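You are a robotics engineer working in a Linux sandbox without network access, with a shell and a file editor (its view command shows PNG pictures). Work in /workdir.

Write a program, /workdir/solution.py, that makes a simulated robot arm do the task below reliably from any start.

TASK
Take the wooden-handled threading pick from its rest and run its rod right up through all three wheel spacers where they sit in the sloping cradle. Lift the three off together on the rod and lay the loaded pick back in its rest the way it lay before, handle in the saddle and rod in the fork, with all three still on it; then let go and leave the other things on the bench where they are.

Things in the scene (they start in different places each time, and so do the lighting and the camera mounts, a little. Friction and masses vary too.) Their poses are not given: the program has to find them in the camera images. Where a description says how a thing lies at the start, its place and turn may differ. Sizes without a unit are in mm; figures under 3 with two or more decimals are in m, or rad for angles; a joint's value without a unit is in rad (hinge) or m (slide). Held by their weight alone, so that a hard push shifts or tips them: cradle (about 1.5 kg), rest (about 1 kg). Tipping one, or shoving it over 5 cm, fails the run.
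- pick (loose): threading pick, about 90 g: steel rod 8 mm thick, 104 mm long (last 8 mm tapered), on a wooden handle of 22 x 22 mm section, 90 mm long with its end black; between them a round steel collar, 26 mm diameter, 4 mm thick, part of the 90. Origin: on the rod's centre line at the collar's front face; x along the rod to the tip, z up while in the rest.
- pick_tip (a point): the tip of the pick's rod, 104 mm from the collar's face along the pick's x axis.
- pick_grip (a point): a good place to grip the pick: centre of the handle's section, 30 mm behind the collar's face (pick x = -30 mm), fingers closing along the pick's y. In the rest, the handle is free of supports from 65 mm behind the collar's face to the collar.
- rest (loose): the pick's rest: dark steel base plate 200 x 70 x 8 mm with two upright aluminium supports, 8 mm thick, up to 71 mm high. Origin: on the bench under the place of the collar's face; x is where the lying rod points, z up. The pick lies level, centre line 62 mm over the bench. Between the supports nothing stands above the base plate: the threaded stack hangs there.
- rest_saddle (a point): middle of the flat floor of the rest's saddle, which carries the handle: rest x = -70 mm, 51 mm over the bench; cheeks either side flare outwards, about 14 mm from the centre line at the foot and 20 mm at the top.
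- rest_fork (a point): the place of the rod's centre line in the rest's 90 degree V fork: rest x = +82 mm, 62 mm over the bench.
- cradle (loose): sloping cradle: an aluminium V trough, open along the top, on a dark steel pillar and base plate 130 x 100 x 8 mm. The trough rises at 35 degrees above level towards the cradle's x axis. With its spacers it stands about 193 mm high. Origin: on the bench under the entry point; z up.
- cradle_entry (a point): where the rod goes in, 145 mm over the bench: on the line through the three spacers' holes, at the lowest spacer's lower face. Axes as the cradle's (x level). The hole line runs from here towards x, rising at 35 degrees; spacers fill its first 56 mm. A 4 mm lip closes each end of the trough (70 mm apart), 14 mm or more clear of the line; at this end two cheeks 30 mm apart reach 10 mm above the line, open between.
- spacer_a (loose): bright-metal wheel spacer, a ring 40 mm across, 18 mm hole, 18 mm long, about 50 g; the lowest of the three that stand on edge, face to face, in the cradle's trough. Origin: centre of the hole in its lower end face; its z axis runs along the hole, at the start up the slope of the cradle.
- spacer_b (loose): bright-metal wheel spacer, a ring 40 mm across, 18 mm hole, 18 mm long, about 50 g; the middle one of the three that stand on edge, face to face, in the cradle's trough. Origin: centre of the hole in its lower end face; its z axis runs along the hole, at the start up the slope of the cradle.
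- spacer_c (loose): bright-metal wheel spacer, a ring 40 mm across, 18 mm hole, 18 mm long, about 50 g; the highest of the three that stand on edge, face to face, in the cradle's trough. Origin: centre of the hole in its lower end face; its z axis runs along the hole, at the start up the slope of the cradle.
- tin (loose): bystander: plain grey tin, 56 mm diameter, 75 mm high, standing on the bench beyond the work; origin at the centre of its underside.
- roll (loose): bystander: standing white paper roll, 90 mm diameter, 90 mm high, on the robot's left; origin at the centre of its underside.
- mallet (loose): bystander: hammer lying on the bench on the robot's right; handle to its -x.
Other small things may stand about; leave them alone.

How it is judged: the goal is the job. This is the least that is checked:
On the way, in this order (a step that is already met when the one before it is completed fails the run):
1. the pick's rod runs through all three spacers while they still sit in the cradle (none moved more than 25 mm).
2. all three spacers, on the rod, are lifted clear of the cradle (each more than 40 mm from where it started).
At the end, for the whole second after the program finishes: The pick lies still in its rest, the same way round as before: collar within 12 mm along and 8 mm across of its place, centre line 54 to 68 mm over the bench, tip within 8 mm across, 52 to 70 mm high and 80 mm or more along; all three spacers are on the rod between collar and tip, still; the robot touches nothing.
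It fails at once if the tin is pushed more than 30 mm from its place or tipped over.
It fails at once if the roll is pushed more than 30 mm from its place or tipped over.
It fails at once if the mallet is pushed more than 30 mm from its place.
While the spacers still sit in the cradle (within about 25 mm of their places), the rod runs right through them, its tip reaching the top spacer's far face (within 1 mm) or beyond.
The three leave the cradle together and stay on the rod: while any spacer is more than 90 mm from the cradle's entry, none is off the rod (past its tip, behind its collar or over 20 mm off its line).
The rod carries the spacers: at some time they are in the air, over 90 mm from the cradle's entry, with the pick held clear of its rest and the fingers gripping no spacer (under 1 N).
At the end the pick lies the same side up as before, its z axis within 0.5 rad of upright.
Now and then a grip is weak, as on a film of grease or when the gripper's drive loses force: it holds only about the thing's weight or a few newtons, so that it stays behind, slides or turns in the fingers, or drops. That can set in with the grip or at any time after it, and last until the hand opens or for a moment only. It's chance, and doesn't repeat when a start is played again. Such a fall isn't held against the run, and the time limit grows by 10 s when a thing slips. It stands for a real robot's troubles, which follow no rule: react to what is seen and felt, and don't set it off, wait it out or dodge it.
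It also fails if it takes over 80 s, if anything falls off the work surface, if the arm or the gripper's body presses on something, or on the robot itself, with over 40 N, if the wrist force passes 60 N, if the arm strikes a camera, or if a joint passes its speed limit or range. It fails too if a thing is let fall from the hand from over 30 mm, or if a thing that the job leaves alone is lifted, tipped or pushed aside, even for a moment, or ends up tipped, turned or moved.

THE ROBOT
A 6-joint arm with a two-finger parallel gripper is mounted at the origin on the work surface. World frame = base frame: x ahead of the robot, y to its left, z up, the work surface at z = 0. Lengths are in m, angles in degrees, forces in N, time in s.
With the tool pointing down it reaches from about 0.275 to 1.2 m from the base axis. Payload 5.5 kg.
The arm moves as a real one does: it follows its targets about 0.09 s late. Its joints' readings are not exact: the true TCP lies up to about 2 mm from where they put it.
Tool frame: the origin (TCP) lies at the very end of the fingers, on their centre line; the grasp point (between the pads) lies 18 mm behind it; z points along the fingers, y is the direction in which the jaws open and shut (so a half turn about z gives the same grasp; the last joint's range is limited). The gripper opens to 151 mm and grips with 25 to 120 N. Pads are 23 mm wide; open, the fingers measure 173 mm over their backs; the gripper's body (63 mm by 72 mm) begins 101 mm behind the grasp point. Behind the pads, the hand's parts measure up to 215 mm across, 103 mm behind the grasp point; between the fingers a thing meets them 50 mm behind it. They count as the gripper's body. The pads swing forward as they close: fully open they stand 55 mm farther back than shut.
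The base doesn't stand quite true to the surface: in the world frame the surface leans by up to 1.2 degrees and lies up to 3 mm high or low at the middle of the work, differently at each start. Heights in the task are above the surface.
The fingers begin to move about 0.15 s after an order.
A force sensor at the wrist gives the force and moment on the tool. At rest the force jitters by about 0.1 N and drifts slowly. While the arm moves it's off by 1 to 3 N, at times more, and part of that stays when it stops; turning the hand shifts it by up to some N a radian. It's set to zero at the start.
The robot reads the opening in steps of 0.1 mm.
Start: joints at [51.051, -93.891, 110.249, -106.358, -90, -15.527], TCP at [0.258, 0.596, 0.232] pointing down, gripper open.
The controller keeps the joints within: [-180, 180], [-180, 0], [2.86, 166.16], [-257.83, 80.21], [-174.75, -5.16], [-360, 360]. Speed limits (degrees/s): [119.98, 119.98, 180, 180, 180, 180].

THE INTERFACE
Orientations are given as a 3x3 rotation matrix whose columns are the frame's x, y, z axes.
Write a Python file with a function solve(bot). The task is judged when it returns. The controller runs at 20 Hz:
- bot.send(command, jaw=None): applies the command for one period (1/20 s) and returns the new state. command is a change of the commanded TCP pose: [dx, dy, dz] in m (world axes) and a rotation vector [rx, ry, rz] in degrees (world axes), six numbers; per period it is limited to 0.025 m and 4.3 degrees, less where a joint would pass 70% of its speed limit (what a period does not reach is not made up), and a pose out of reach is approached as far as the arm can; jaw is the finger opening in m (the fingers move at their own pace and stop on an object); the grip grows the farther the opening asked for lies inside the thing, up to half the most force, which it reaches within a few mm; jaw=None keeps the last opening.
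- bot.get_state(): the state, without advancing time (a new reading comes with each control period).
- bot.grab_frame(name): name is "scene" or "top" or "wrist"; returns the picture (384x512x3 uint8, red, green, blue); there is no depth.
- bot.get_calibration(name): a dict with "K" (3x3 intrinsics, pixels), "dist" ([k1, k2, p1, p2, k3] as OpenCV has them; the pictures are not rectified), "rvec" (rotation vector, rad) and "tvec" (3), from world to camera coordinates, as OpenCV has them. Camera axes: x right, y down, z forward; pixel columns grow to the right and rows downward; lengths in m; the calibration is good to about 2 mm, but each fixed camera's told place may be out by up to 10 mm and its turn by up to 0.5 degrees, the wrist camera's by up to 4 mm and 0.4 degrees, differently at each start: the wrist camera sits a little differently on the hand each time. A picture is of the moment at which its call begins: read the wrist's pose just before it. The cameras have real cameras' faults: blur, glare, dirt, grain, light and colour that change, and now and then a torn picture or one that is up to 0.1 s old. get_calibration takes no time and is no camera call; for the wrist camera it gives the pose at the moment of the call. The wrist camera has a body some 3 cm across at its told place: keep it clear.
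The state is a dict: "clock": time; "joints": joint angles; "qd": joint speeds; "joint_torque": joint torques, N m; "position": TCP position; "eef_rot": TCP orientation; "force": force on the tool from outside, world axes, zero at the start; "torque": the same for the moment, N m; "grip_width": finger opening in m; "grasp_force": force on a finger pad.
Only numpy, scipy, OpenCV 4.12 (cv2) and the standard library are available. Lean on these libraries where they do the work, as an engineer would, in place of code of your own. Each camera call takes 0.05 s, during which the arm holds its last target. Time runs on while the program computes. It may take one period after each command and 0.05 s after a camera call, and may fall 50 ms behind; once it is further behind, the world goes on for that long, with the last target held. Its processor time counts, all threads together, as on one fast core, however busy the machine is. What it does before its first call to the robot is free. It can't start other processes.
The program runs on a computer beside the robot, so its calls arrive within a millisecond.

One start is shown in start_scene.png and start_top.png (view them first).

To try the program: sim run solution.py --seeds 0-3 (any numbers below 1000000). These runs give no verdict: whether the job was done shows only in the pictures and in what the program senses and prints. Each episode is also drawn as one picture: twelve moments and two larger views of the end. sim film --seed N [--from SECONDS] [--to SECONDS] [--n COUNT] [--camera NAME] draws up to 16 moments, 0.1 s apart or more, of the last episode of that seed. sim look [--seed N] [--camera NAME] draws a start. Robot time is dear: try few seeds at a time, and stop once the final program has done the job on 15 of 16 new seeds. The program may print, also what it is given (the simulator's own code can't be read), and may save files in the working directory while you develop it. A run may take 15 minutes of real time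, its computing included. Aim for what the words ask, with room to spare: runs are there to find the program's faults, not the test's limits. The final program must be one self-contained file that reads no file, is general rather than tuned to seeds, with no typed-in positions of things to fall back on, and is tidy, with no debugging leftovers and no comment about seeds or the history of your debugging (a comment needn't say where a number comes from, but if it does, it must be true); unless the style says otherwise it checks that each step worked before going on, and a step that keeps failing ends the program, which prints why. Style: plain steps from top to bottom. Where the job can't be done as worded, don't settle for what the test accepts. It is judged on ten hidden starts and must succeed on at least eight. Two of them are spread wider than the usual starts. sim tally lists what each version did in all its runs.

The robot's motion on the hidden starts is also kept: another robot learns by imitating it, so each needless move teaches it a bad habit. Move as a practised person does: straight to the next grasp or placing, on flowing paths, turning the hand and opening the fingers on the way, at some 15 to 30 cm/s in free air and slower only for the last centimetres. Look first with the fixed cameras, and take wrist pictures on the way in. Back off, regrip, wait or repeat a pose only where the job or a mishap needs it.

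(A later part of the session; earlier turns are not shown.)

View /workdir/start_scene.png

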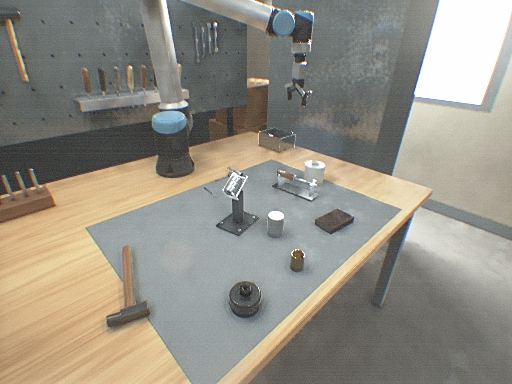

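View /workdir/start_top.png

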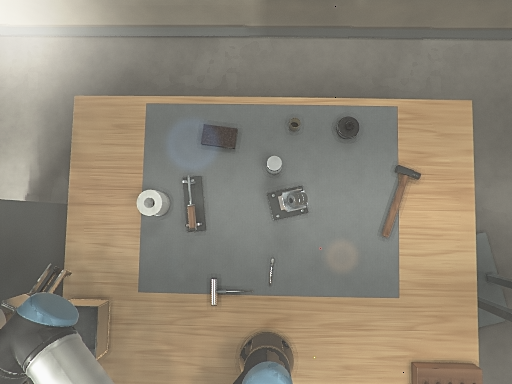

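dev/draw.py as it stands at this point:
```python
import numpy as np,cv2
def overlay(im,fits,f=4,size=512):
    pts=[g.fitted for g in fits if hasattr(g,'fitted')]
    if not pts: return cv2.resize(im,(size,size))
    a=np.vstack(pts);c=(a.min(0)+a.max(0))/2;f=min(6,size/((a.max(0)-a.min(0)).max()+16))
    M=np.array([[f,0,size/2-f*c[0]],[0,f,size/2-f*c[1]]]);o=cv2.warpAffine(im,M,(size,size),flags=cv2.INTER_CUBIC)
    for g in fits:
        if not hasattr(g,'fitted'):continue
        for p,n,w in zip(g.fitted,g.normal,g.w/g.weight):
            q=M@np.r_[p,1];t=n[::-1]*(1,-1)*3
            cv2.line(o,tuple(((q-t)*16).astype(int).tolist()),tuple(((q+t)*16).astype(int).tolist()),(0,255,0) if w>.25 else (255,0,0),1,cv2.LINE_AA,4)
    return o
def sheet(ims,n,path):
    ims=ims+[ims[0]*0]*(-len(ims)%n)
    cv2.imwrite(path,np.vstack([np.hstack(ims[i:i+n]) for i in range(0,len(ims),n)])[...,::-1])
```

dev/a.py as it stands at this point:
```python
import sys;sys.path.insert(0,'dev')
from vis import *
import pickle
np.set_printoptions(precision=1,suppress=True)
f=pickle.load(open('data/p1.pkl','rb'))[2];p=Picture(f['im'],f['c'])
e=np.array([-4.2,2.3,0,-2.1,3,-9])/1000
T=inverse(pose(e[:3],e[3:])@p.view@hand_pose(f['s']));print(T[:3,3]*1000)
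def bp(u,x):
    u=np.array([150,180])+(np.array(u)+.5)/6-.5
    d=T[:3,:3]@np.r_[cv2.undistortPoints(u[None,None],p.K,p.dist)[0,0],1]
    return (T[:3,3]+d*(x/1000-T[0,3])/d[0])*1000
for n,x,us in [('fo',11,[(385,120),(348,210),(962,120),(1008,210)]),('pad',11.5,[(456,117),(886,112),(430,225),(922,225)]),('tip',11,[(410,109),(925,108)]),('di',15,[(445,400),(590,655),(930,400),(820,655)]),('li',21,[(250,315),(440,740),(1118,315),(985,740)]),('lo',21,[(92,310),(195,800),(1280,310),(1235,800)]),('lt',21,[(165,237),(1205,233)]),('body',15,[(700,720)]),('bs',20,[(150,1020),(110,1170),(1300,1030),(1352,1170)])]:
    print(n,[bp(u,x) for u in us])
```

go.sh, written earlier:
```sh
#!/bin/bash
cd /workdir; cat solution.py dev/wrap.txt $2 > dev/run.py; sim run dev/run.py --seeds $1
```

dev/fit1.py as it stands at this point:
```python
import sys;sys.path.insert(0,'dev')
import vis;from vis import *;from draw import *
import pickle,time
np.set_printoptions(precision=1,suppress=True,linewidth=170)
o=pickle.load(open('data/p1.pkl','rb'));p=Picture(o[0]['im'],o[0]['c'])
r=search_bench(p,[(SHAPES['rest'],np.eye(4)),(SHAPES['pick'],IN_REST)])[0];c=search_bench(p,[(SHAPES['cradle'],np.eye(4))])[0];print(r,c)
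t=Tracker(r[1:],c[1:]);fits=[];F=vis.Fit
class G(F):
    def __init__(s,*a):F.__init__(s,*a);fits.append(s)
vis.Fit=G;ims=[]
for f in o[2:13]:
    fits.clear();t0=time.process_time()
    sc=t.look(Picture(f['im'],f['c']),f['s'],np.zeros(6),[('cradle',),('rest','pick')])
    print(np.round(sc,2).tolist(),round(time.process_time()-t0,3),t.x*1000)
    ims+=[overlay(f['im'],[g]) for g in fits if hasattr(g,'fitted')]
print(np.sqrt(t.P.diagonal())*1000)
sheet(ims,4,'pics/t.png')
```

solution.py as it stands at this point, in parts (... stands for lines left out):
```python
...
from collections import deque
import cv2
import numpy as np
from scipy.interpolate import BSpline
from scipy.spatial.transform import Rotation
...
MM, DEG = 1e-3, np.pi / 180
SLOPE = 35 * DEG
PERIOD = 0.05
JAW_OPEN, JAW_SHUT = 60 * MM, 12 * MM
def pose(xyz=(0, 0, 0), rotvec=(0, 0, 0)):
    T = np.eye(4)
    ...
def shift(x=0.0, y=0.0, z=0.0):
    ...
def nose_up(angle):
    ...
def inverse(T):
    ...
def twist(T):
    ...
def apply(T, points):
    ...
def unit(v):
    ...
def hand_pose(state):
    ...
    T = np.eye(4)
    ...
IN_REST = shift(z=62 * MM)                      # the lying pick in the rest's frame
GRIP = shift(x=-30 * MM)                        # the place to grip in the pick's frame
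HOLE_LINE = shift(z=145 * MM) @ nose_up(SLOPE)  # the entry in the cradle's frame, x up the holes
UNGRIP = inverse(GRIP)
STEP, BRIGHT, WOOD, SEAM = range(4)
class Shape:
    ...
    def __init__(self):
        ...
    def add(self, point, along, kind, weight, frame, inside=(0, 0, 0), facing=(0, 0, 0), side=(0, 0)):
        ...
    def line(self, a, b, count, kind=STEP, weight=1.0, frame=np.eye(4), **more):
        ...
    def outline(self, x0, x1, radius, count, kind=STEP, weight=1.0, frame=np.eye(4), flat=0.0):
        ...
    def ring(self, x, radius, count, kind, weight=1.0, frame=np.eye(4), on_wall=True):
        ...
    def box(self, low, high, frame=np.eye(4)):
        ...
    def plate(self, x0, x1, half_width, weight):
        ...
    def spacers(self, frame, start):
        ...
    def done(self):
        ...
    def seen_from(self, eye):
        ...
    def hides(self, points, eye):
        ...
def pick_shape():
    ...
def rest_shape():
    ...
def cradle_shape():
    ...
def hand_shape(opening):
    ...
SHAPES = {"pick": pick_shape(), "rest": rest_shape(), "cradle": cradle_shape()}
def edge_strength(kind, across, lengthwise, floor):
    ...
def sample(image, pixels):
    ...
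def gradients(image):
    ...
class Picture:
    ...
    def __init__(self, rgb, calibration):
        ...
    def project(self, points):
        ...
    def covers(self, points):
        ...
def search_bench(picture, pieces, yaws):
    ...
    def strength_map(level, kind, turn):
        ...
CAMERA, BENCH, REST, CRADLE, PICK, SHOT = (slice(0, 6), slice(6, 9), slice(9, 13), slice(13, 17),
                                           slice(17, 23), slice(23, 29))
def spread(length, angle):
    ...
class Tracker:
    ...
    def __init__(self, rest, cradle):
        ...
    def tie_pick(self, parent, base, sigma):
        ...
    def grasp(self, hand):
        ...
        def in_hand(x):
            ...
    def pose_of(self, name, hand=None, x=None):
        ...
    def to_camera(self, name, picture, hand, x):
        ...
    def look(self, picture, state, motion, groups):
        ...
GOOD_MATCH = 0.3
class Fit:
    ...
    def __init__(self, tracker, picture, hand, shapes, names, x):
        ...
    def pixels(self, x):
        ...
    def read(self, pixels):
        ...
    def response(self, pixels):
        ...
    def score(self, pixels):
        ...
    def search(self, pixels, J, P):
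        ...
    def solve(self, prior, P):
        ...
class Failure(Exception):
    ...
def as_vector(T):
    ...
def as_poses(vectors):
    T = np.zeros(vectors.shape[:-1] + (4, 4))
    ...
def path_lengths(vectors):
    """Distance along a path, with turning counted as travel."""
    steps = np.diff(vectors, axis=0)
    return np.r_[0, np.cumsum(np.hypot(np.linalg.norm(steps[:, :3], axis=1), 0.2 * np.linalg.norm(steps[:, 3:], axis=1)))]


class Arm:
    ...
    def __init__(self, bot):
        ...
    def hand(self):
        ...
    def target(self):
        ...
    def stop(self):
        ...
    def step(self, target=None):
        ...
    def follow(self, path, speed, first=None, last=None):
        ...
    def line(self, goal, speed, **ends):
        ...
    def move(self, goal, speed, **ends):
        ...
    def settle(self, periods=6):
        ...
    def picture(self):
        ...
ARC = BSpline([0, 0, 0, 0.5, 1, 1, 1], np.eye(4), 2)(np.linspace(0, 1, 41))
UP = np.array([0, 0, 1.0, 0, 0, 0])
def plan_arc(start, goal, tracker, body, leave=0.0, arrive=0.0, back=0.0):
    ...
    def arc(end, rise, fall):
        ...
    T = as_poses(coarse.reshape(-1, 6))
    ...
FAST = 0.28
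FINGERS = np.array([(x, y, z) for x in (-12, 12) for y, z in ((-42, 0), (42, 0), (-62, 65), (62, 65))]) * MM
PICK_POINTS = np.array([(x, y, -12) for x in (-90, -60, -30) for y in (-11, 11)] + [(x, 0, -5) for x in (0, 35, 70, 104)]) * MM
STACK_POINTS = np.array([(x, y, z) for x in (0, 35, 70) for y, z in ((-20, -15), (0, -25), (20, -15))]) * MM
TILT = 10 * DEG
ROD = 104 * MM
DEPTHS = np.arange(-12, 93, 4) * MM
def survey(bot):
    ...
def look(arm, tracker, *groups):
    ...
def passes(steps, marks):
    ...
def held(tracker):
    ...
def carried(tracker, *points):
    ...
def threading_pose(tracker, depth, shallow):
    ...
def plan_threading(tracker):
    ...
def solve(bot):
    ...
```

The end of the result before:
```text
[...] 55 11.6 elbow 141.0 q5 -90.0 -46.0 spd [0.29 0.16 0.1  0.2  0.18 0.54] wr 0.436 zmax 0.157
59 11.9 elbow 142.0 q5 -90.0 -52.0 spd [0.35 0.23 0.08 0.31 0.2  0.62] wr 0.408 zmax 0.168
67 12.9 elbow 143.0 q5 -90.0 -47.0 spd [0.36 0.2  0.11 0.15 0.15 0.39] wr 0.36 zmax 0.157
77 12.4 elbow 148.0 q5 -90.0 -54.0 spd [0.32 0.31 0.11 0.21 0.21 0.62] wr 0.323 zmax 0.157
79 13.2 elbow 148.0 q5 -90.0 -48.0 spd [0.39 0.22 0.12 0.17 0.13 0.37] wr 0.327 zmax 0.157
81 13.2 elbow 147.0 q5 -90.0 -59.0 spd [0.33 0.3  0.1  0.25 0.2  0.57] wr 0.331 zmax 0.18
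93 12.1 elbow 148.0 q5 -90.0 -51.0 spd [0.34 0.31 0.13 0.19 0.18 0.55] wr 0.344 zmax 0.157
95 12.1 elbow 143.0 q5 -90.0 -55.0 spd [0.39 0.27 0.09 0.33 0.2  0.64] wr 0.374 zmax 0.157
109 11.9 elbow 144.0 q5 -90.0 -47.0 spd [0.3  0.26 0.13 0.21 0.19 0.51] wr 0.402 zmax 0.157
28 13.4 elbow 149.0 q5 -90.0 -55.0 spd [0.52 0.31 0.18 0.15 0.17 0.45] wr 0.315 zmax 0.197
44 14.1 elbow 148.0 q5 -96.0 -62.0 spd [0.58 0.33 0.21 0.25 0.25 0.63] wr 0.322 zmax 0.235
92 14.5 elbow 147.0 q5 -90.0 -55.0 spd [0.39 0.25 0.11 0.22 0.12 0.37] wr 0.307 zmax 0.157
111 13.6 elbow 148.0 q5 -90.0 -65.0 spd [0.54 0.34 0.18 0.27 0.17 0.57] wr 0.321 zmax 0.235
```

```bash
cd /workdir; sed -i 's/0.2 \* np.linalg.norm(steps/0.25 * np.linalg.norm(steps/' solution.py; dev/go.sh 0-1
```

```text
seed 0: ran (17.59 s, 0.39 s of it while the program computed)
  peaks (forces smoothed over 0.04 s; joint_speed as a share of its limit): {'wrist_N': 10.36, 'joint_speed': 0.43}
  printed:
    /workdir/data/run_1799217362196259479.pkl
    survey [0.511 0.549 0.309 0.14 ] [ 0.517  0.585 -0.276  1.152]
    1.79 (('hand',), ('rest', 'pick'), ('cradle',)) [0.76 0.56  nan] [0.6, 4.6, 3.3, -6.3, 2.6, 1.3, 0.6, -1.7, 2.4, 545.4, 305.7, 0.1, 165.6, 585.0, -276.0, 0.0, 1151.9, 0.4, -0.0, 0.0, -0.2, 0.2, 0.6]
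    2.34 (('hand',), ('rest', 'pick'), ('cradle',)) [0.77 0.6   nan] [0.5, 4.9, 3.8, -5.5, 3.2, 0.9, 0.7, 0.4, 2.5, 545.6, 303.2, 0.1, 159.0, 585.0, -276.0, 0.0, 1151.9, 0.3, -0.0, 0.0, -0.6, 0.2, 1.2]
    2.69 (('hand',), ('rest', 'pick'), ('cradle',)) [0.83 0.64  nan] [0.7, 4.8, 3.6, -5.5, 1.5, 0.7, 0.9, 1.4, 4.5, 545.8, 302.7, 0.1, 156.8, 585.0, -276.0, 0.0, 1151.9, 0.4, -0.0, 0.0, -0.3, 0.2, 1.3]
    3.54 (('hand',), ('rest', 'pick'), ('cradle',)) [0.71 0.69  nan] [0.6, 5.0, 3.5, -4.4, 1.0, -3.7, 2.2, 2.4, 10.2, 542.8, 307.1, 0.3, 166.1, 585.0, -276.0, 0.0, 1151.9, 0.6, 0.1, -0.0, 0.6, 0.1, 1.9]
    4.34 (('pick',), ('cradle',)) [0.53  nan] [0.6, 5.0, 3.5, -4.6, 0.7, -8.5, 2.5, 2.1, 9.7, 542.5, 306.8, 0.4, 161.9, 585.0, -276.0, 0.0, 1151.9, -0.8, 0.2, 0.2, -0.4, 0.3, 3.3]
    [12. 12. 12. 12. 11. 10.  9.  8.  7.  6.  5.  4.  3.  2.  1.  0.  0.  0.
      0.  0.  0.  0.  0.  0.  0.  0.  0.]
    7.09 (('pick',), ('cradle',)) [0.51 0.51] [0.6, 5.1, 3.5, -4.2, 0.5, -9.3, 3.4, 4.3, 7.0, 542.5, 306.7, 0.3, 161.9, 579.1, -274.7, 0.9, 1177.3, -0.9, 0.3, 0.2, -0.8, -1.2, 4.0]
    7.39 (('pick',), ('cradle',)) [0.64 0.5 ] [0.6, 5.4, 3.6, -2.7, 0.1, -9.3, 3.6, 2.7, 6.9, 542.3, 306.6, 0.2, 161.9, 578.8, -273.8, 1.4, 1181.6, -1.0, 0.3, 0.3, -1.1, 0.4, 4.1]
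    7.89 (('pick',), ('cradle',)) [0.65 0.69] [0.6, 5.5, 3.6, -2.0, 0.2, -9.8, 3.4, 2.3, 7.4, 542.2, 306.6, 0.1, 161.5, 578.5, -274.4, 1.5, 1180.4, -1.0, 0.3, 0.2, -1.5, 0.8, 4.8]
    8.29 (('pick',), ('cradle',)) [0.69 0.7 ] [0.7, 5.8, 3.7, -0.8, -0.2, -9.4, 3.8, 1.3, 6.1, 542.1, 306.5, 0.1, 162.1, 578.3, -274.7, 1.9, 1180.7, -1.1, 0.3, 0.1, -1.9, 2.1, 5.6]
    10.34 (('pick',), ('cradle',)) [0.62 0.29] [0.7, 5.8, 3.7, -0.7, -0.2, -9.4, 3.8, 1.2, 6.1, 542.1, 306.5, 0.0, 162.1, 578.3, -274.7, 2.0, 1180.7, -1.1, 0.3, 0.1, -2.3, 2.1, 5.7]
    10.94 (('pick',),) [0.44] [0.7, 5.8, 3.7, -0.6, -0.1, -9.4, 3.7, 1.2, 6.0, 542.1, 306.5, 0.0, 162.2, 578.3, -274.7, 2.0, 1180.7, -1.1, 0.3, -0.1, -2.7, 2.2, 5.8]
    13.44 (('pick',), ('rest',)) [0.35 0.5 ] [0.7, 5.8, 3.7, -0.6, -0.0, -9.5, 3.7, 1.1, 6.0, 542.7, 306.4, -0.1, 161.6, 578.2, -274.7, 2.0, 1180.7, -1.1, 0.3, -0.0, -2.6, 2.2, 6.1]
    13.99 (('pick',), ('rest',)) [0.4  0.73] [0.6, 5.8, 3.7, -0.6, 0.0, -9.5, 3.7, 1.0, 6.0, 542.7, 306.1, 0.0, 160.8, 578.2, -274.7, 2.0, 1180.6, -1.1, 0.3, -0.0, -2.8, 2.2, 6.2]
    14.99 (('pick',), ('rest',)) [0.51 0.78] [0.6, 5.7, 3.7, -0.9, 0.1, -9.7, 3.7, 1.0, 6.2, 542.9, 305.6, 0.6, 160.1, 578.3, -274.6, 2.0, 1180.5, -1.1, 0.3, 0.0, -3.2, 1.8, 5.9]
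    16.29 (('rest', 'pick'),) [0.63] [0.6, 5.7, 3.7, -1.2, 0.1, -9.8, 3.7, 1.0, 6.5, 542.8, 305.7, 1.1, 158.8, 578.3, -274.6, 2.1, 1180.4, -2.9, 0.2, 0.8, 4.1, -5.6, -4.2]
seed 1: ran (16.28 s, 0.43 s of it while the program computed)
  peaks (forces smoothed over 0.04 s; joint_speed as a share of its limit): {'wrist_N': 8.87, 'joint_speed': 0.44}
  printed:
    /workdir/data/run_1799217361951316172.pkl
    survey [ 0.688  0.579 -0.039 -0.07 ] [0.594 0.579 0.114 1.571]
    2.88 (('hand',), ('rest', 'pick'), ('cradle',)) [0.92 0.73 0.67] [-2.7, 2.5, 0.9, -3.4, -4.6, 0.8, 1.5, -8.4, 1.0, 589.9, -46.4, -0.0, -35.4, 584.7, 109.0, 0.2, 1612.3, 0.0, -0.1, 0.0, -0.2, -0.6, -1.6]
    3.38 (('hand',), ('rest', 'pick'), ('cradle',)) [0.79 0.76 0.53] [-3.0, 2.8, 1.4, -3.1, -3.4, -3.0, 1.5, -7.4, 0.0, 588.8, -55.7, -0.2, -59.1, 587.0, 98.9, 0.4, 1589.9, -0.1, -0.1, -0.0, -0.8, -0.3, -2.4]
    3.78 (('hand',), ('rest', 'pick'), ('cradle',)) [0.73 0.75 0.72] [-3.2, 3.1, 1.5, -1.8, -2.3, -5.5, 1.4, -9.7, -1.3, 587.8, -57.9, -0.4, -66.4, 587.0, 95.9, 0.6, 1581.4, 0.1, -0.2, -0.0, -1.2, -0.2, -0.9]
    4.58 (('hand',), ('rest', 'pick'), ('cradle',)) [0.83 0.78 0.88] [-3.4, 4.0, 1.6, 2.5, -0.9, -7.1, 2.0, -15.7, -5.1, 586.2, -55.6, -0.2, -65.4, 584.9, 97.4, 0.5, 1582.5, 0.0, -0.2, -0.0, -2.0, 0.1, -2.8]
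    5.38 (('pick',), ('cradle',)) [0.79 0.88] [-3.5, 3.8, 1.6, 1.8, -0.7, -8.2, 1.9, -15.8, -5.5, 586.2, -55.7, -0.3, -66.5, 585.1, 97.2, 0.5, 1582.1, 0.2, 0.1, -0.2, -0.5, 0.3, 2.1]
    [12. 12. 12. 12. 11. 10.  9.  8.  7.  6.  5.  4.  3.  2.  1.  0.  0.  0.
      0.  0.  0.  0.  0.  0.  0.  0.  0.]
    6.63 (('pick',), ('cradle',)) [0.67 0.74] [-3.6, 3.5, 1.5, 0.2, -0.2, -8.7, 1.8, -14.2, -5.0, 586.4, -55.8, -0.4, -67.3, 585.3, 97.1, 0.5, 1581.2, 0.2, 0.0, -0.6, -0.8, -1.1, 1.1]
    6.93 (('pick',), ('cradle',)) [0.63 0.75] [-3.7, 3.2, 1.4, -1.2, 0.2, -9.2, 1.7, -12.7, -4.7, 586.5, -55.7, -0.4, -67.8, 585.4, 97.2, 0.5, 1580.2, 0.1, -0.0, -0.8, -0.8, -2.2, 0.7]
    7.43 (('pick',), ('cradle',)) [0.81 0.79] [-3.7, 3.3, 1.4, -0.5, 0.3, -9.3, 1.7, -13.3, -4.7, 586.2, -55.7, -0.4, -67.7, 585.1, 97.3, 0.6, 1580.6, 0.0, -0.0, -0.8, -0.9, -1.4, 0.8]
    7.88 (('pick',), ('cradle',)) [0.85 0.84] [-3.7, 3.3, 1.3, -0.4, 0.1, -9.5, 1.7, -13.3, -4.8, 586.1, -55.7, -0.5, -67.7, 584.9, 97.2, 0.6, 1580.8, -0.0, -0.1, -1.0, -0.9, -1.0, 0.8]
    9.88 (('pick',), ('cradle',)) [0.63 0.63] [-3.6, 3.2, 1.2, -0.5, 0.1, -9.0, 1.6, -13.2, -4.7, 586.1, -55.7, -0.5, -67.3, 584.7, 97.2, 0.7, 1581.4, -0.1, -0.1, -1.1, -0.8, -0.7, 1.4]
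    10.48 (('pick',),) [0.53] [-3.7, 3.2, 1.2, -0.5, 0.1, -9.0, 1.6, -13.3, -4.7, 586.1, -55.7, -0.5, -67.3, 584.7, 97.2, 0.7, 1581.4, -0.1, -0.1, -1.1, -0.7, -0.4, 1.6]
    12.13 (('pick',), ('rest',)) [0.5  0.62] [-3.7, 3.2, 1.3, -0.4, 0.2, -9.0, 1.6, -13.3, -4.7, 586.3, -55.8, -0.5, -67.5, 584.6, 97.2, 0.7, 1581.4, -0.1, -0.1, -1.1, -1.1, -0.4, 1.4]
    12.68 (('pick',), ('rest',)) [0.56 0.6 ] [-3.7, 3.3, 1.3, -0.2, 0.3, -9.0, 1.6, -13.5, -4.8, 586.3, -56.2, -0.5, -67.9, 584.6, 97.1, 0.7, 1581.3, -0.1, -0.1, -1.2, -1.5, -0.5, 1.5]
    13.68 (('pick',), ('rest',)) [0.58 0.61] [-3.7, 3.3, 1.2, -0.2, 0.2, -8.9, 1.6, -13.5, -4.8, 586.4, -56.4, -0.5, -68.5, 584.6, 97.1, 0.7, 1581.4, -0.1, -0.1, -1.3, -1.9, -0.6, 1.5]
    14.98 (('rest', 'pick'),) [0.65] [-3.7, 3.2, 1.2, -0.3, 0.3, -8.9, 1.5, -13.5, -4.7, 586.3, -56.4, -0.6, -69.3, 584.6, 97.1, 0.8, 1581.4, 0.9, -0.1, -1.2, -2.2, 1.1, -6.6]
seed 0 drawn, picture: /workdir/pics/film_6_0.png
seed 1 drawn, picture: /workdir/pics/film_6_1.png
2 run
```

View /workdir/pics/film_6_0.png

```bash
cd /workdir; cat > dev/show.py <<'E'
import sys,pickle,glob,numpy as np,cv2,types
sys.path.insert(0,'dev');from draw import *
def load(f):
    o=[];h=open(f,'rb')
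    while 1:
        try:o.append(pickle.load(h))
        except Exception:return o
def find(k): return [f for f in sorted(glob.glob('data/run_*')) if k in f][-1]
def frames(o):
    fr=[]
    for e in o:
        if e[0]=='f':fr.append([e,[]])
        if e[0]=='fit':fr[-1][1].append(e)
    return fr
def plot(o,path):
    st=[e[3] for e in o if e[0]=='s'];t=np.array([s['clock'] for s in st]);W=1600;rows=[]
    P=np.array([s['position'] for s in st]);v=np.r_[0,np.linalg.norm(np.diff(P,axis=0),axis=1)/np.diff(t)]
    ser=[('Fworld',[s['force'] for s in st],8),('Ftool',[s['eef_rot'].T@s['force'] for s in st],8),('Ttool',[s['eef_rot'].T@s['torque'] for s in st],1.),('speed,z,w*5',np.c_[v,P[:,2],[s['grip_width']*5 for s in st]],.4),('gf',[[s['grasp_force']] for s in st],70)]
    for n,y,m in ser:
        y=np.array(y);im=np.full((240,W,3),255,np.uint8)
        for k in range(-4,5):cv2.line(im,(0,120+k*30),(W,120+k*30),(220,)*3 if k else (120,)*3)
        for s in range(int(t[-1])+1):x=int(s/t[-1]*W);cv2.line(im,(x,0),(x,240),(220,)*3);cv2.putText(im,str(s),(x,235),0,.4,(0,0,0))
        for c,col in zip(y.T,[(0,0,255),(0,160,0),(255,0,0)]):cv2.polylines(im,[np.c_[t/t[-1]*W,120-c/m*120].astype(np.int32)],0,col,1,cv2.LINE_AA)
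        cv2.putText(im,f'{n} +-{m}',(5,15),0,.5,(0,0,0));rows.append(im)
    cv2.imwrite(path,np.vstack(rows))
if __name__=='__main__':
    o=load(find(sys.argv[1]));ims=[]
    for f,fits in frames(o):
        if f[1]!='wrist':continue
        im=cv2.resize(f[4],None,fx=1.5,fy=1.5,interpolation=cv2.INTER_CUBIC)
        for g in fits:
            for p,n,w in zip(g[3],g[4],g[5]/g[6]):
                q=(p+.5)*1.5-.5;t=n[::-1]*(1,-1)*1
                cv2.line(im,tuple(((q-t)*16).astype(int).tolist()),tuple(((q+t)*16).astype(int).tolist()),(0,200,0) if w>.25 else (255,0,0),1,cv2.LINE_AA,4)
        im=im[:470,170:600].copy();cv2.putText(im,'%.2f '%f[2]['clock']+' '.join('%.2f'%g[2] for g in fits),(5,460),0,.5,(255,0,255),2);ims.append(im)
    sheet(ims,5,'pics/t.png');plot(o,'pics/t2.png')
E
python3 dev/show.py 96259479
```

View /workdir/pics/t.png

View /workdir/pics/t2.png

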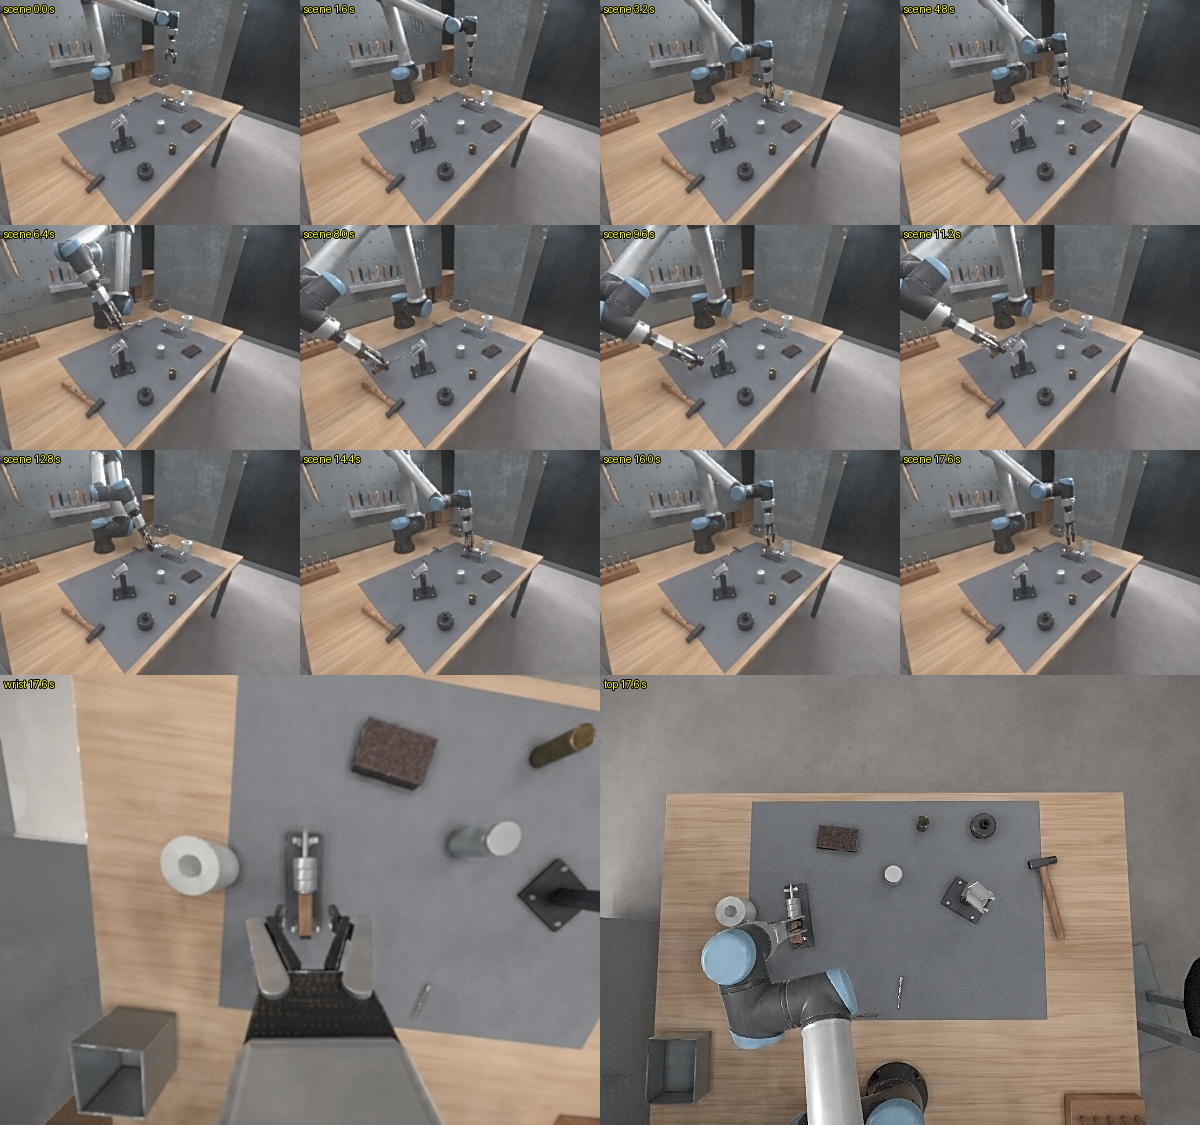

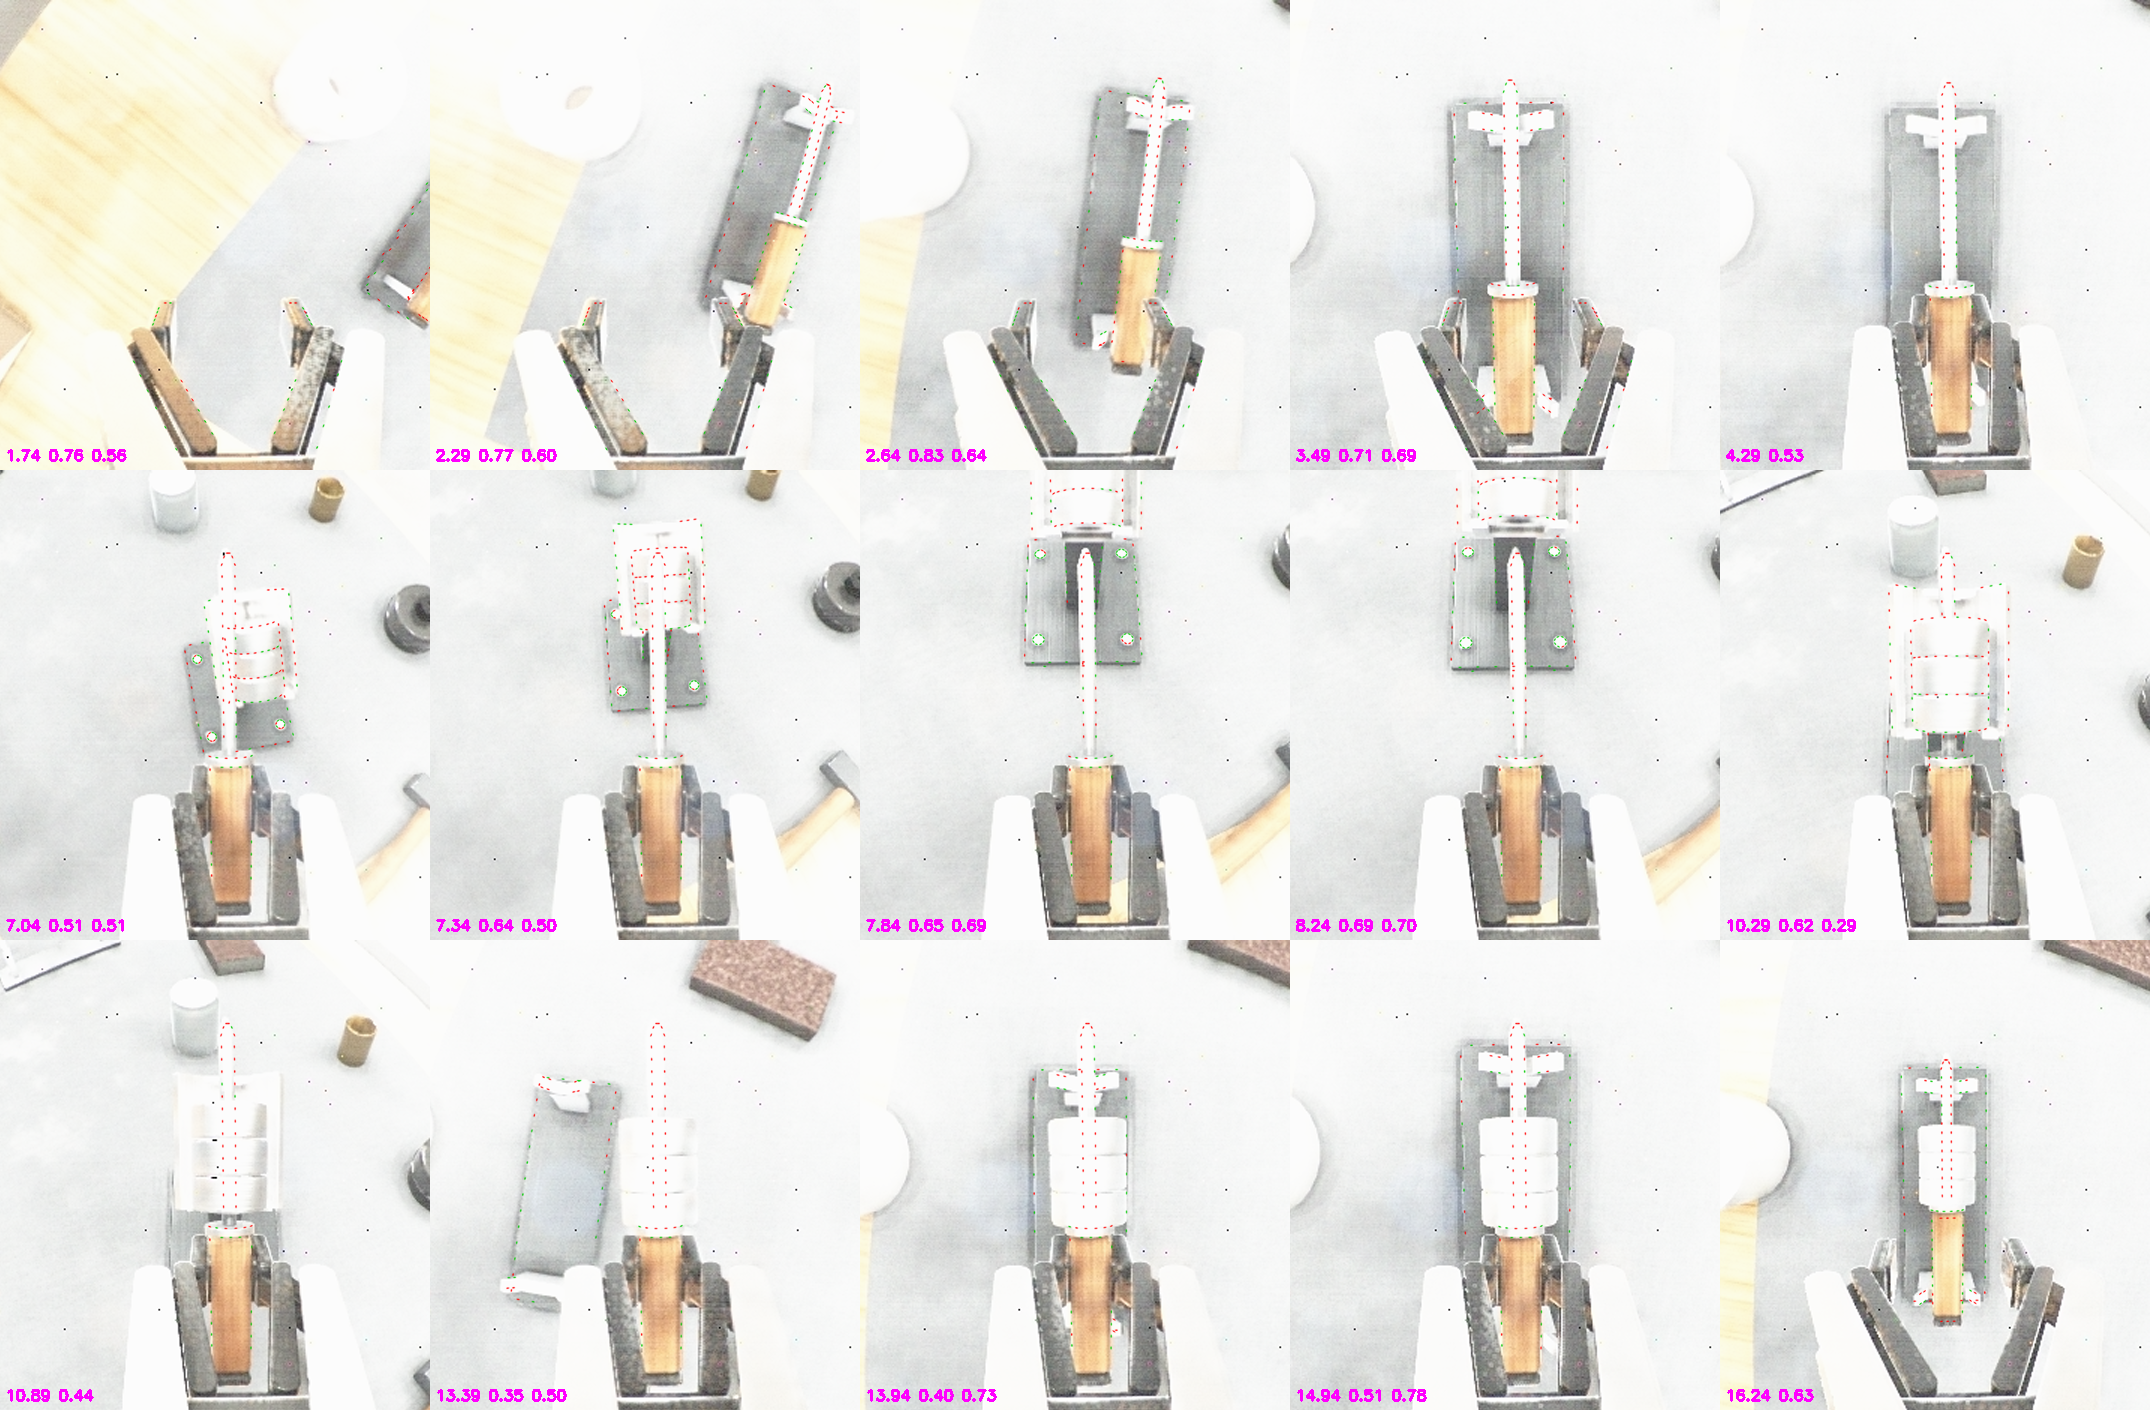

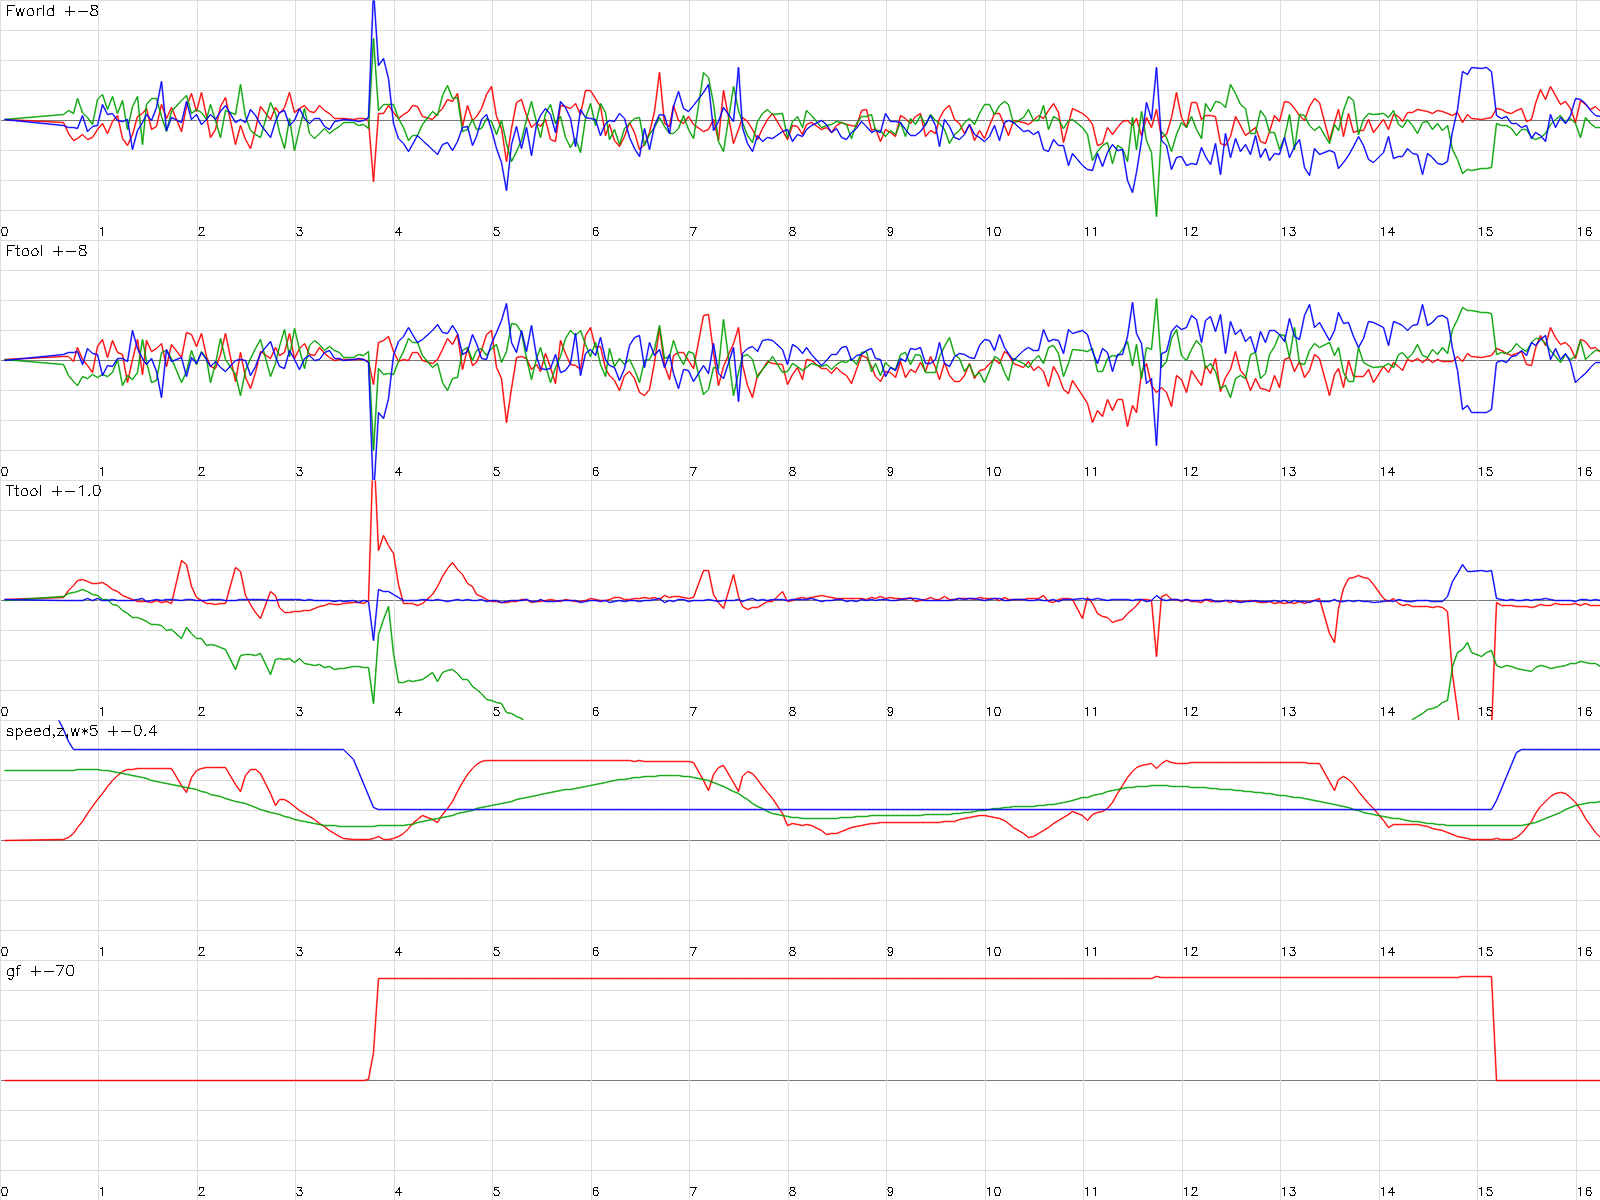

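```bash
cd /workdir; cat > dev/a.py <<'E'
import sys;sys.path[:0]=['.','dev']
from solution import *;from show import *
np.set_printoptions(precision=0,suppress=True,linewidth=170)
o=load(find('96259479'));C=inverse(pose((.5783,-.2747,.004),(0,0,1.1807)))
for e in o:
    if e[0]=='s' and 11<e[3]['clock']<12:
        s=e[3];H=C@hand_pose(s);print(round(s['clock'],2),apply(H,np.array([[0,.02,0],[0,-.02,0],[-.012,0,0]])).ravel()*1000,s['force'])
E
python3 dev/a.py
```

```text
11.04 [-35.  20. 139. -36. -20. 139. -44.  -0. 130.] [ 0. -1. -3.]
11.09 [-37.  20. 143. -37. -20. 143. -45.   0. 135.] [-0. -3. -3.]
11.14 [-38.  20. 148. -38. -20. 147. -46.   0. 139.] [-2. -2. -2.]
11.19 [-37.  21. 152. -37. -19. 152. -46.   1. 144.] [-2. -2. -3.]
11.24 [-34.  23. 157. -35. -17. 156. -43.   3. 148.] [-1. -1. -2.]
11.29 [-30.  25. 161. -31. -15. 160. -39.   5. 153.] [-1. -3. -2.]
11.34 [-23.  28. 164. -25. -12. 164. -33.   8. 156.] [-1. -2. -2.]
11.39 [-15.  31. 168. -17.  -9. 167. -26.  12. 160.] [-0. -2. -2.]
11.44 [ -6.  36. 170.  -9.  -4. 170. -17.  16. 163.] [-0. -3. -4.]
11.49 [  4.  41. 173.   1.   1. 172.  -7.  22. 165.] [-0.  0. -5.]
11.54 [ 15.  46. 174.  11.   6. 174.   4.  27. 167.] [ 0. -2. -4.]
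11.59 [ 27.  51. 175.  22.  12. 175.  15.  33. 168.] [-1.  1. -1.]
11.64 [ 39.  57. 176.  33.  17. 176.  26.  39. 169.] [ 0. -1.  1.]
11.69 [ 50.  63. 176.  44.  23. 176.  37.  44. 169.] [-0. -2.  0.]
11.74 [ 62.  67. 177.  54.  28. 177.  48.  50. 170.] [ 1. -6.  3.]
11.79 [ 73.  73. 177.  65.  34. 177.  60.  56. 170.] [-1. -1. -1.]
11.84 [ 86.  79. 176.  77.  40. 176.  71.  62. 170.] [-1. -1. -2.]
11.89 [ 98.  85. 176.  88.  46. 175.  83.  68. 169.] [ 0. -2. -3.]
11.94 [109.  90. 175.  99.  52. 175.  94.  74. 169.] [ 2. -1. -2.]
11.99 [121.  96. 174. 110.  58. 174. 106.  80. 168.] [ 0. -0. -2.]
```

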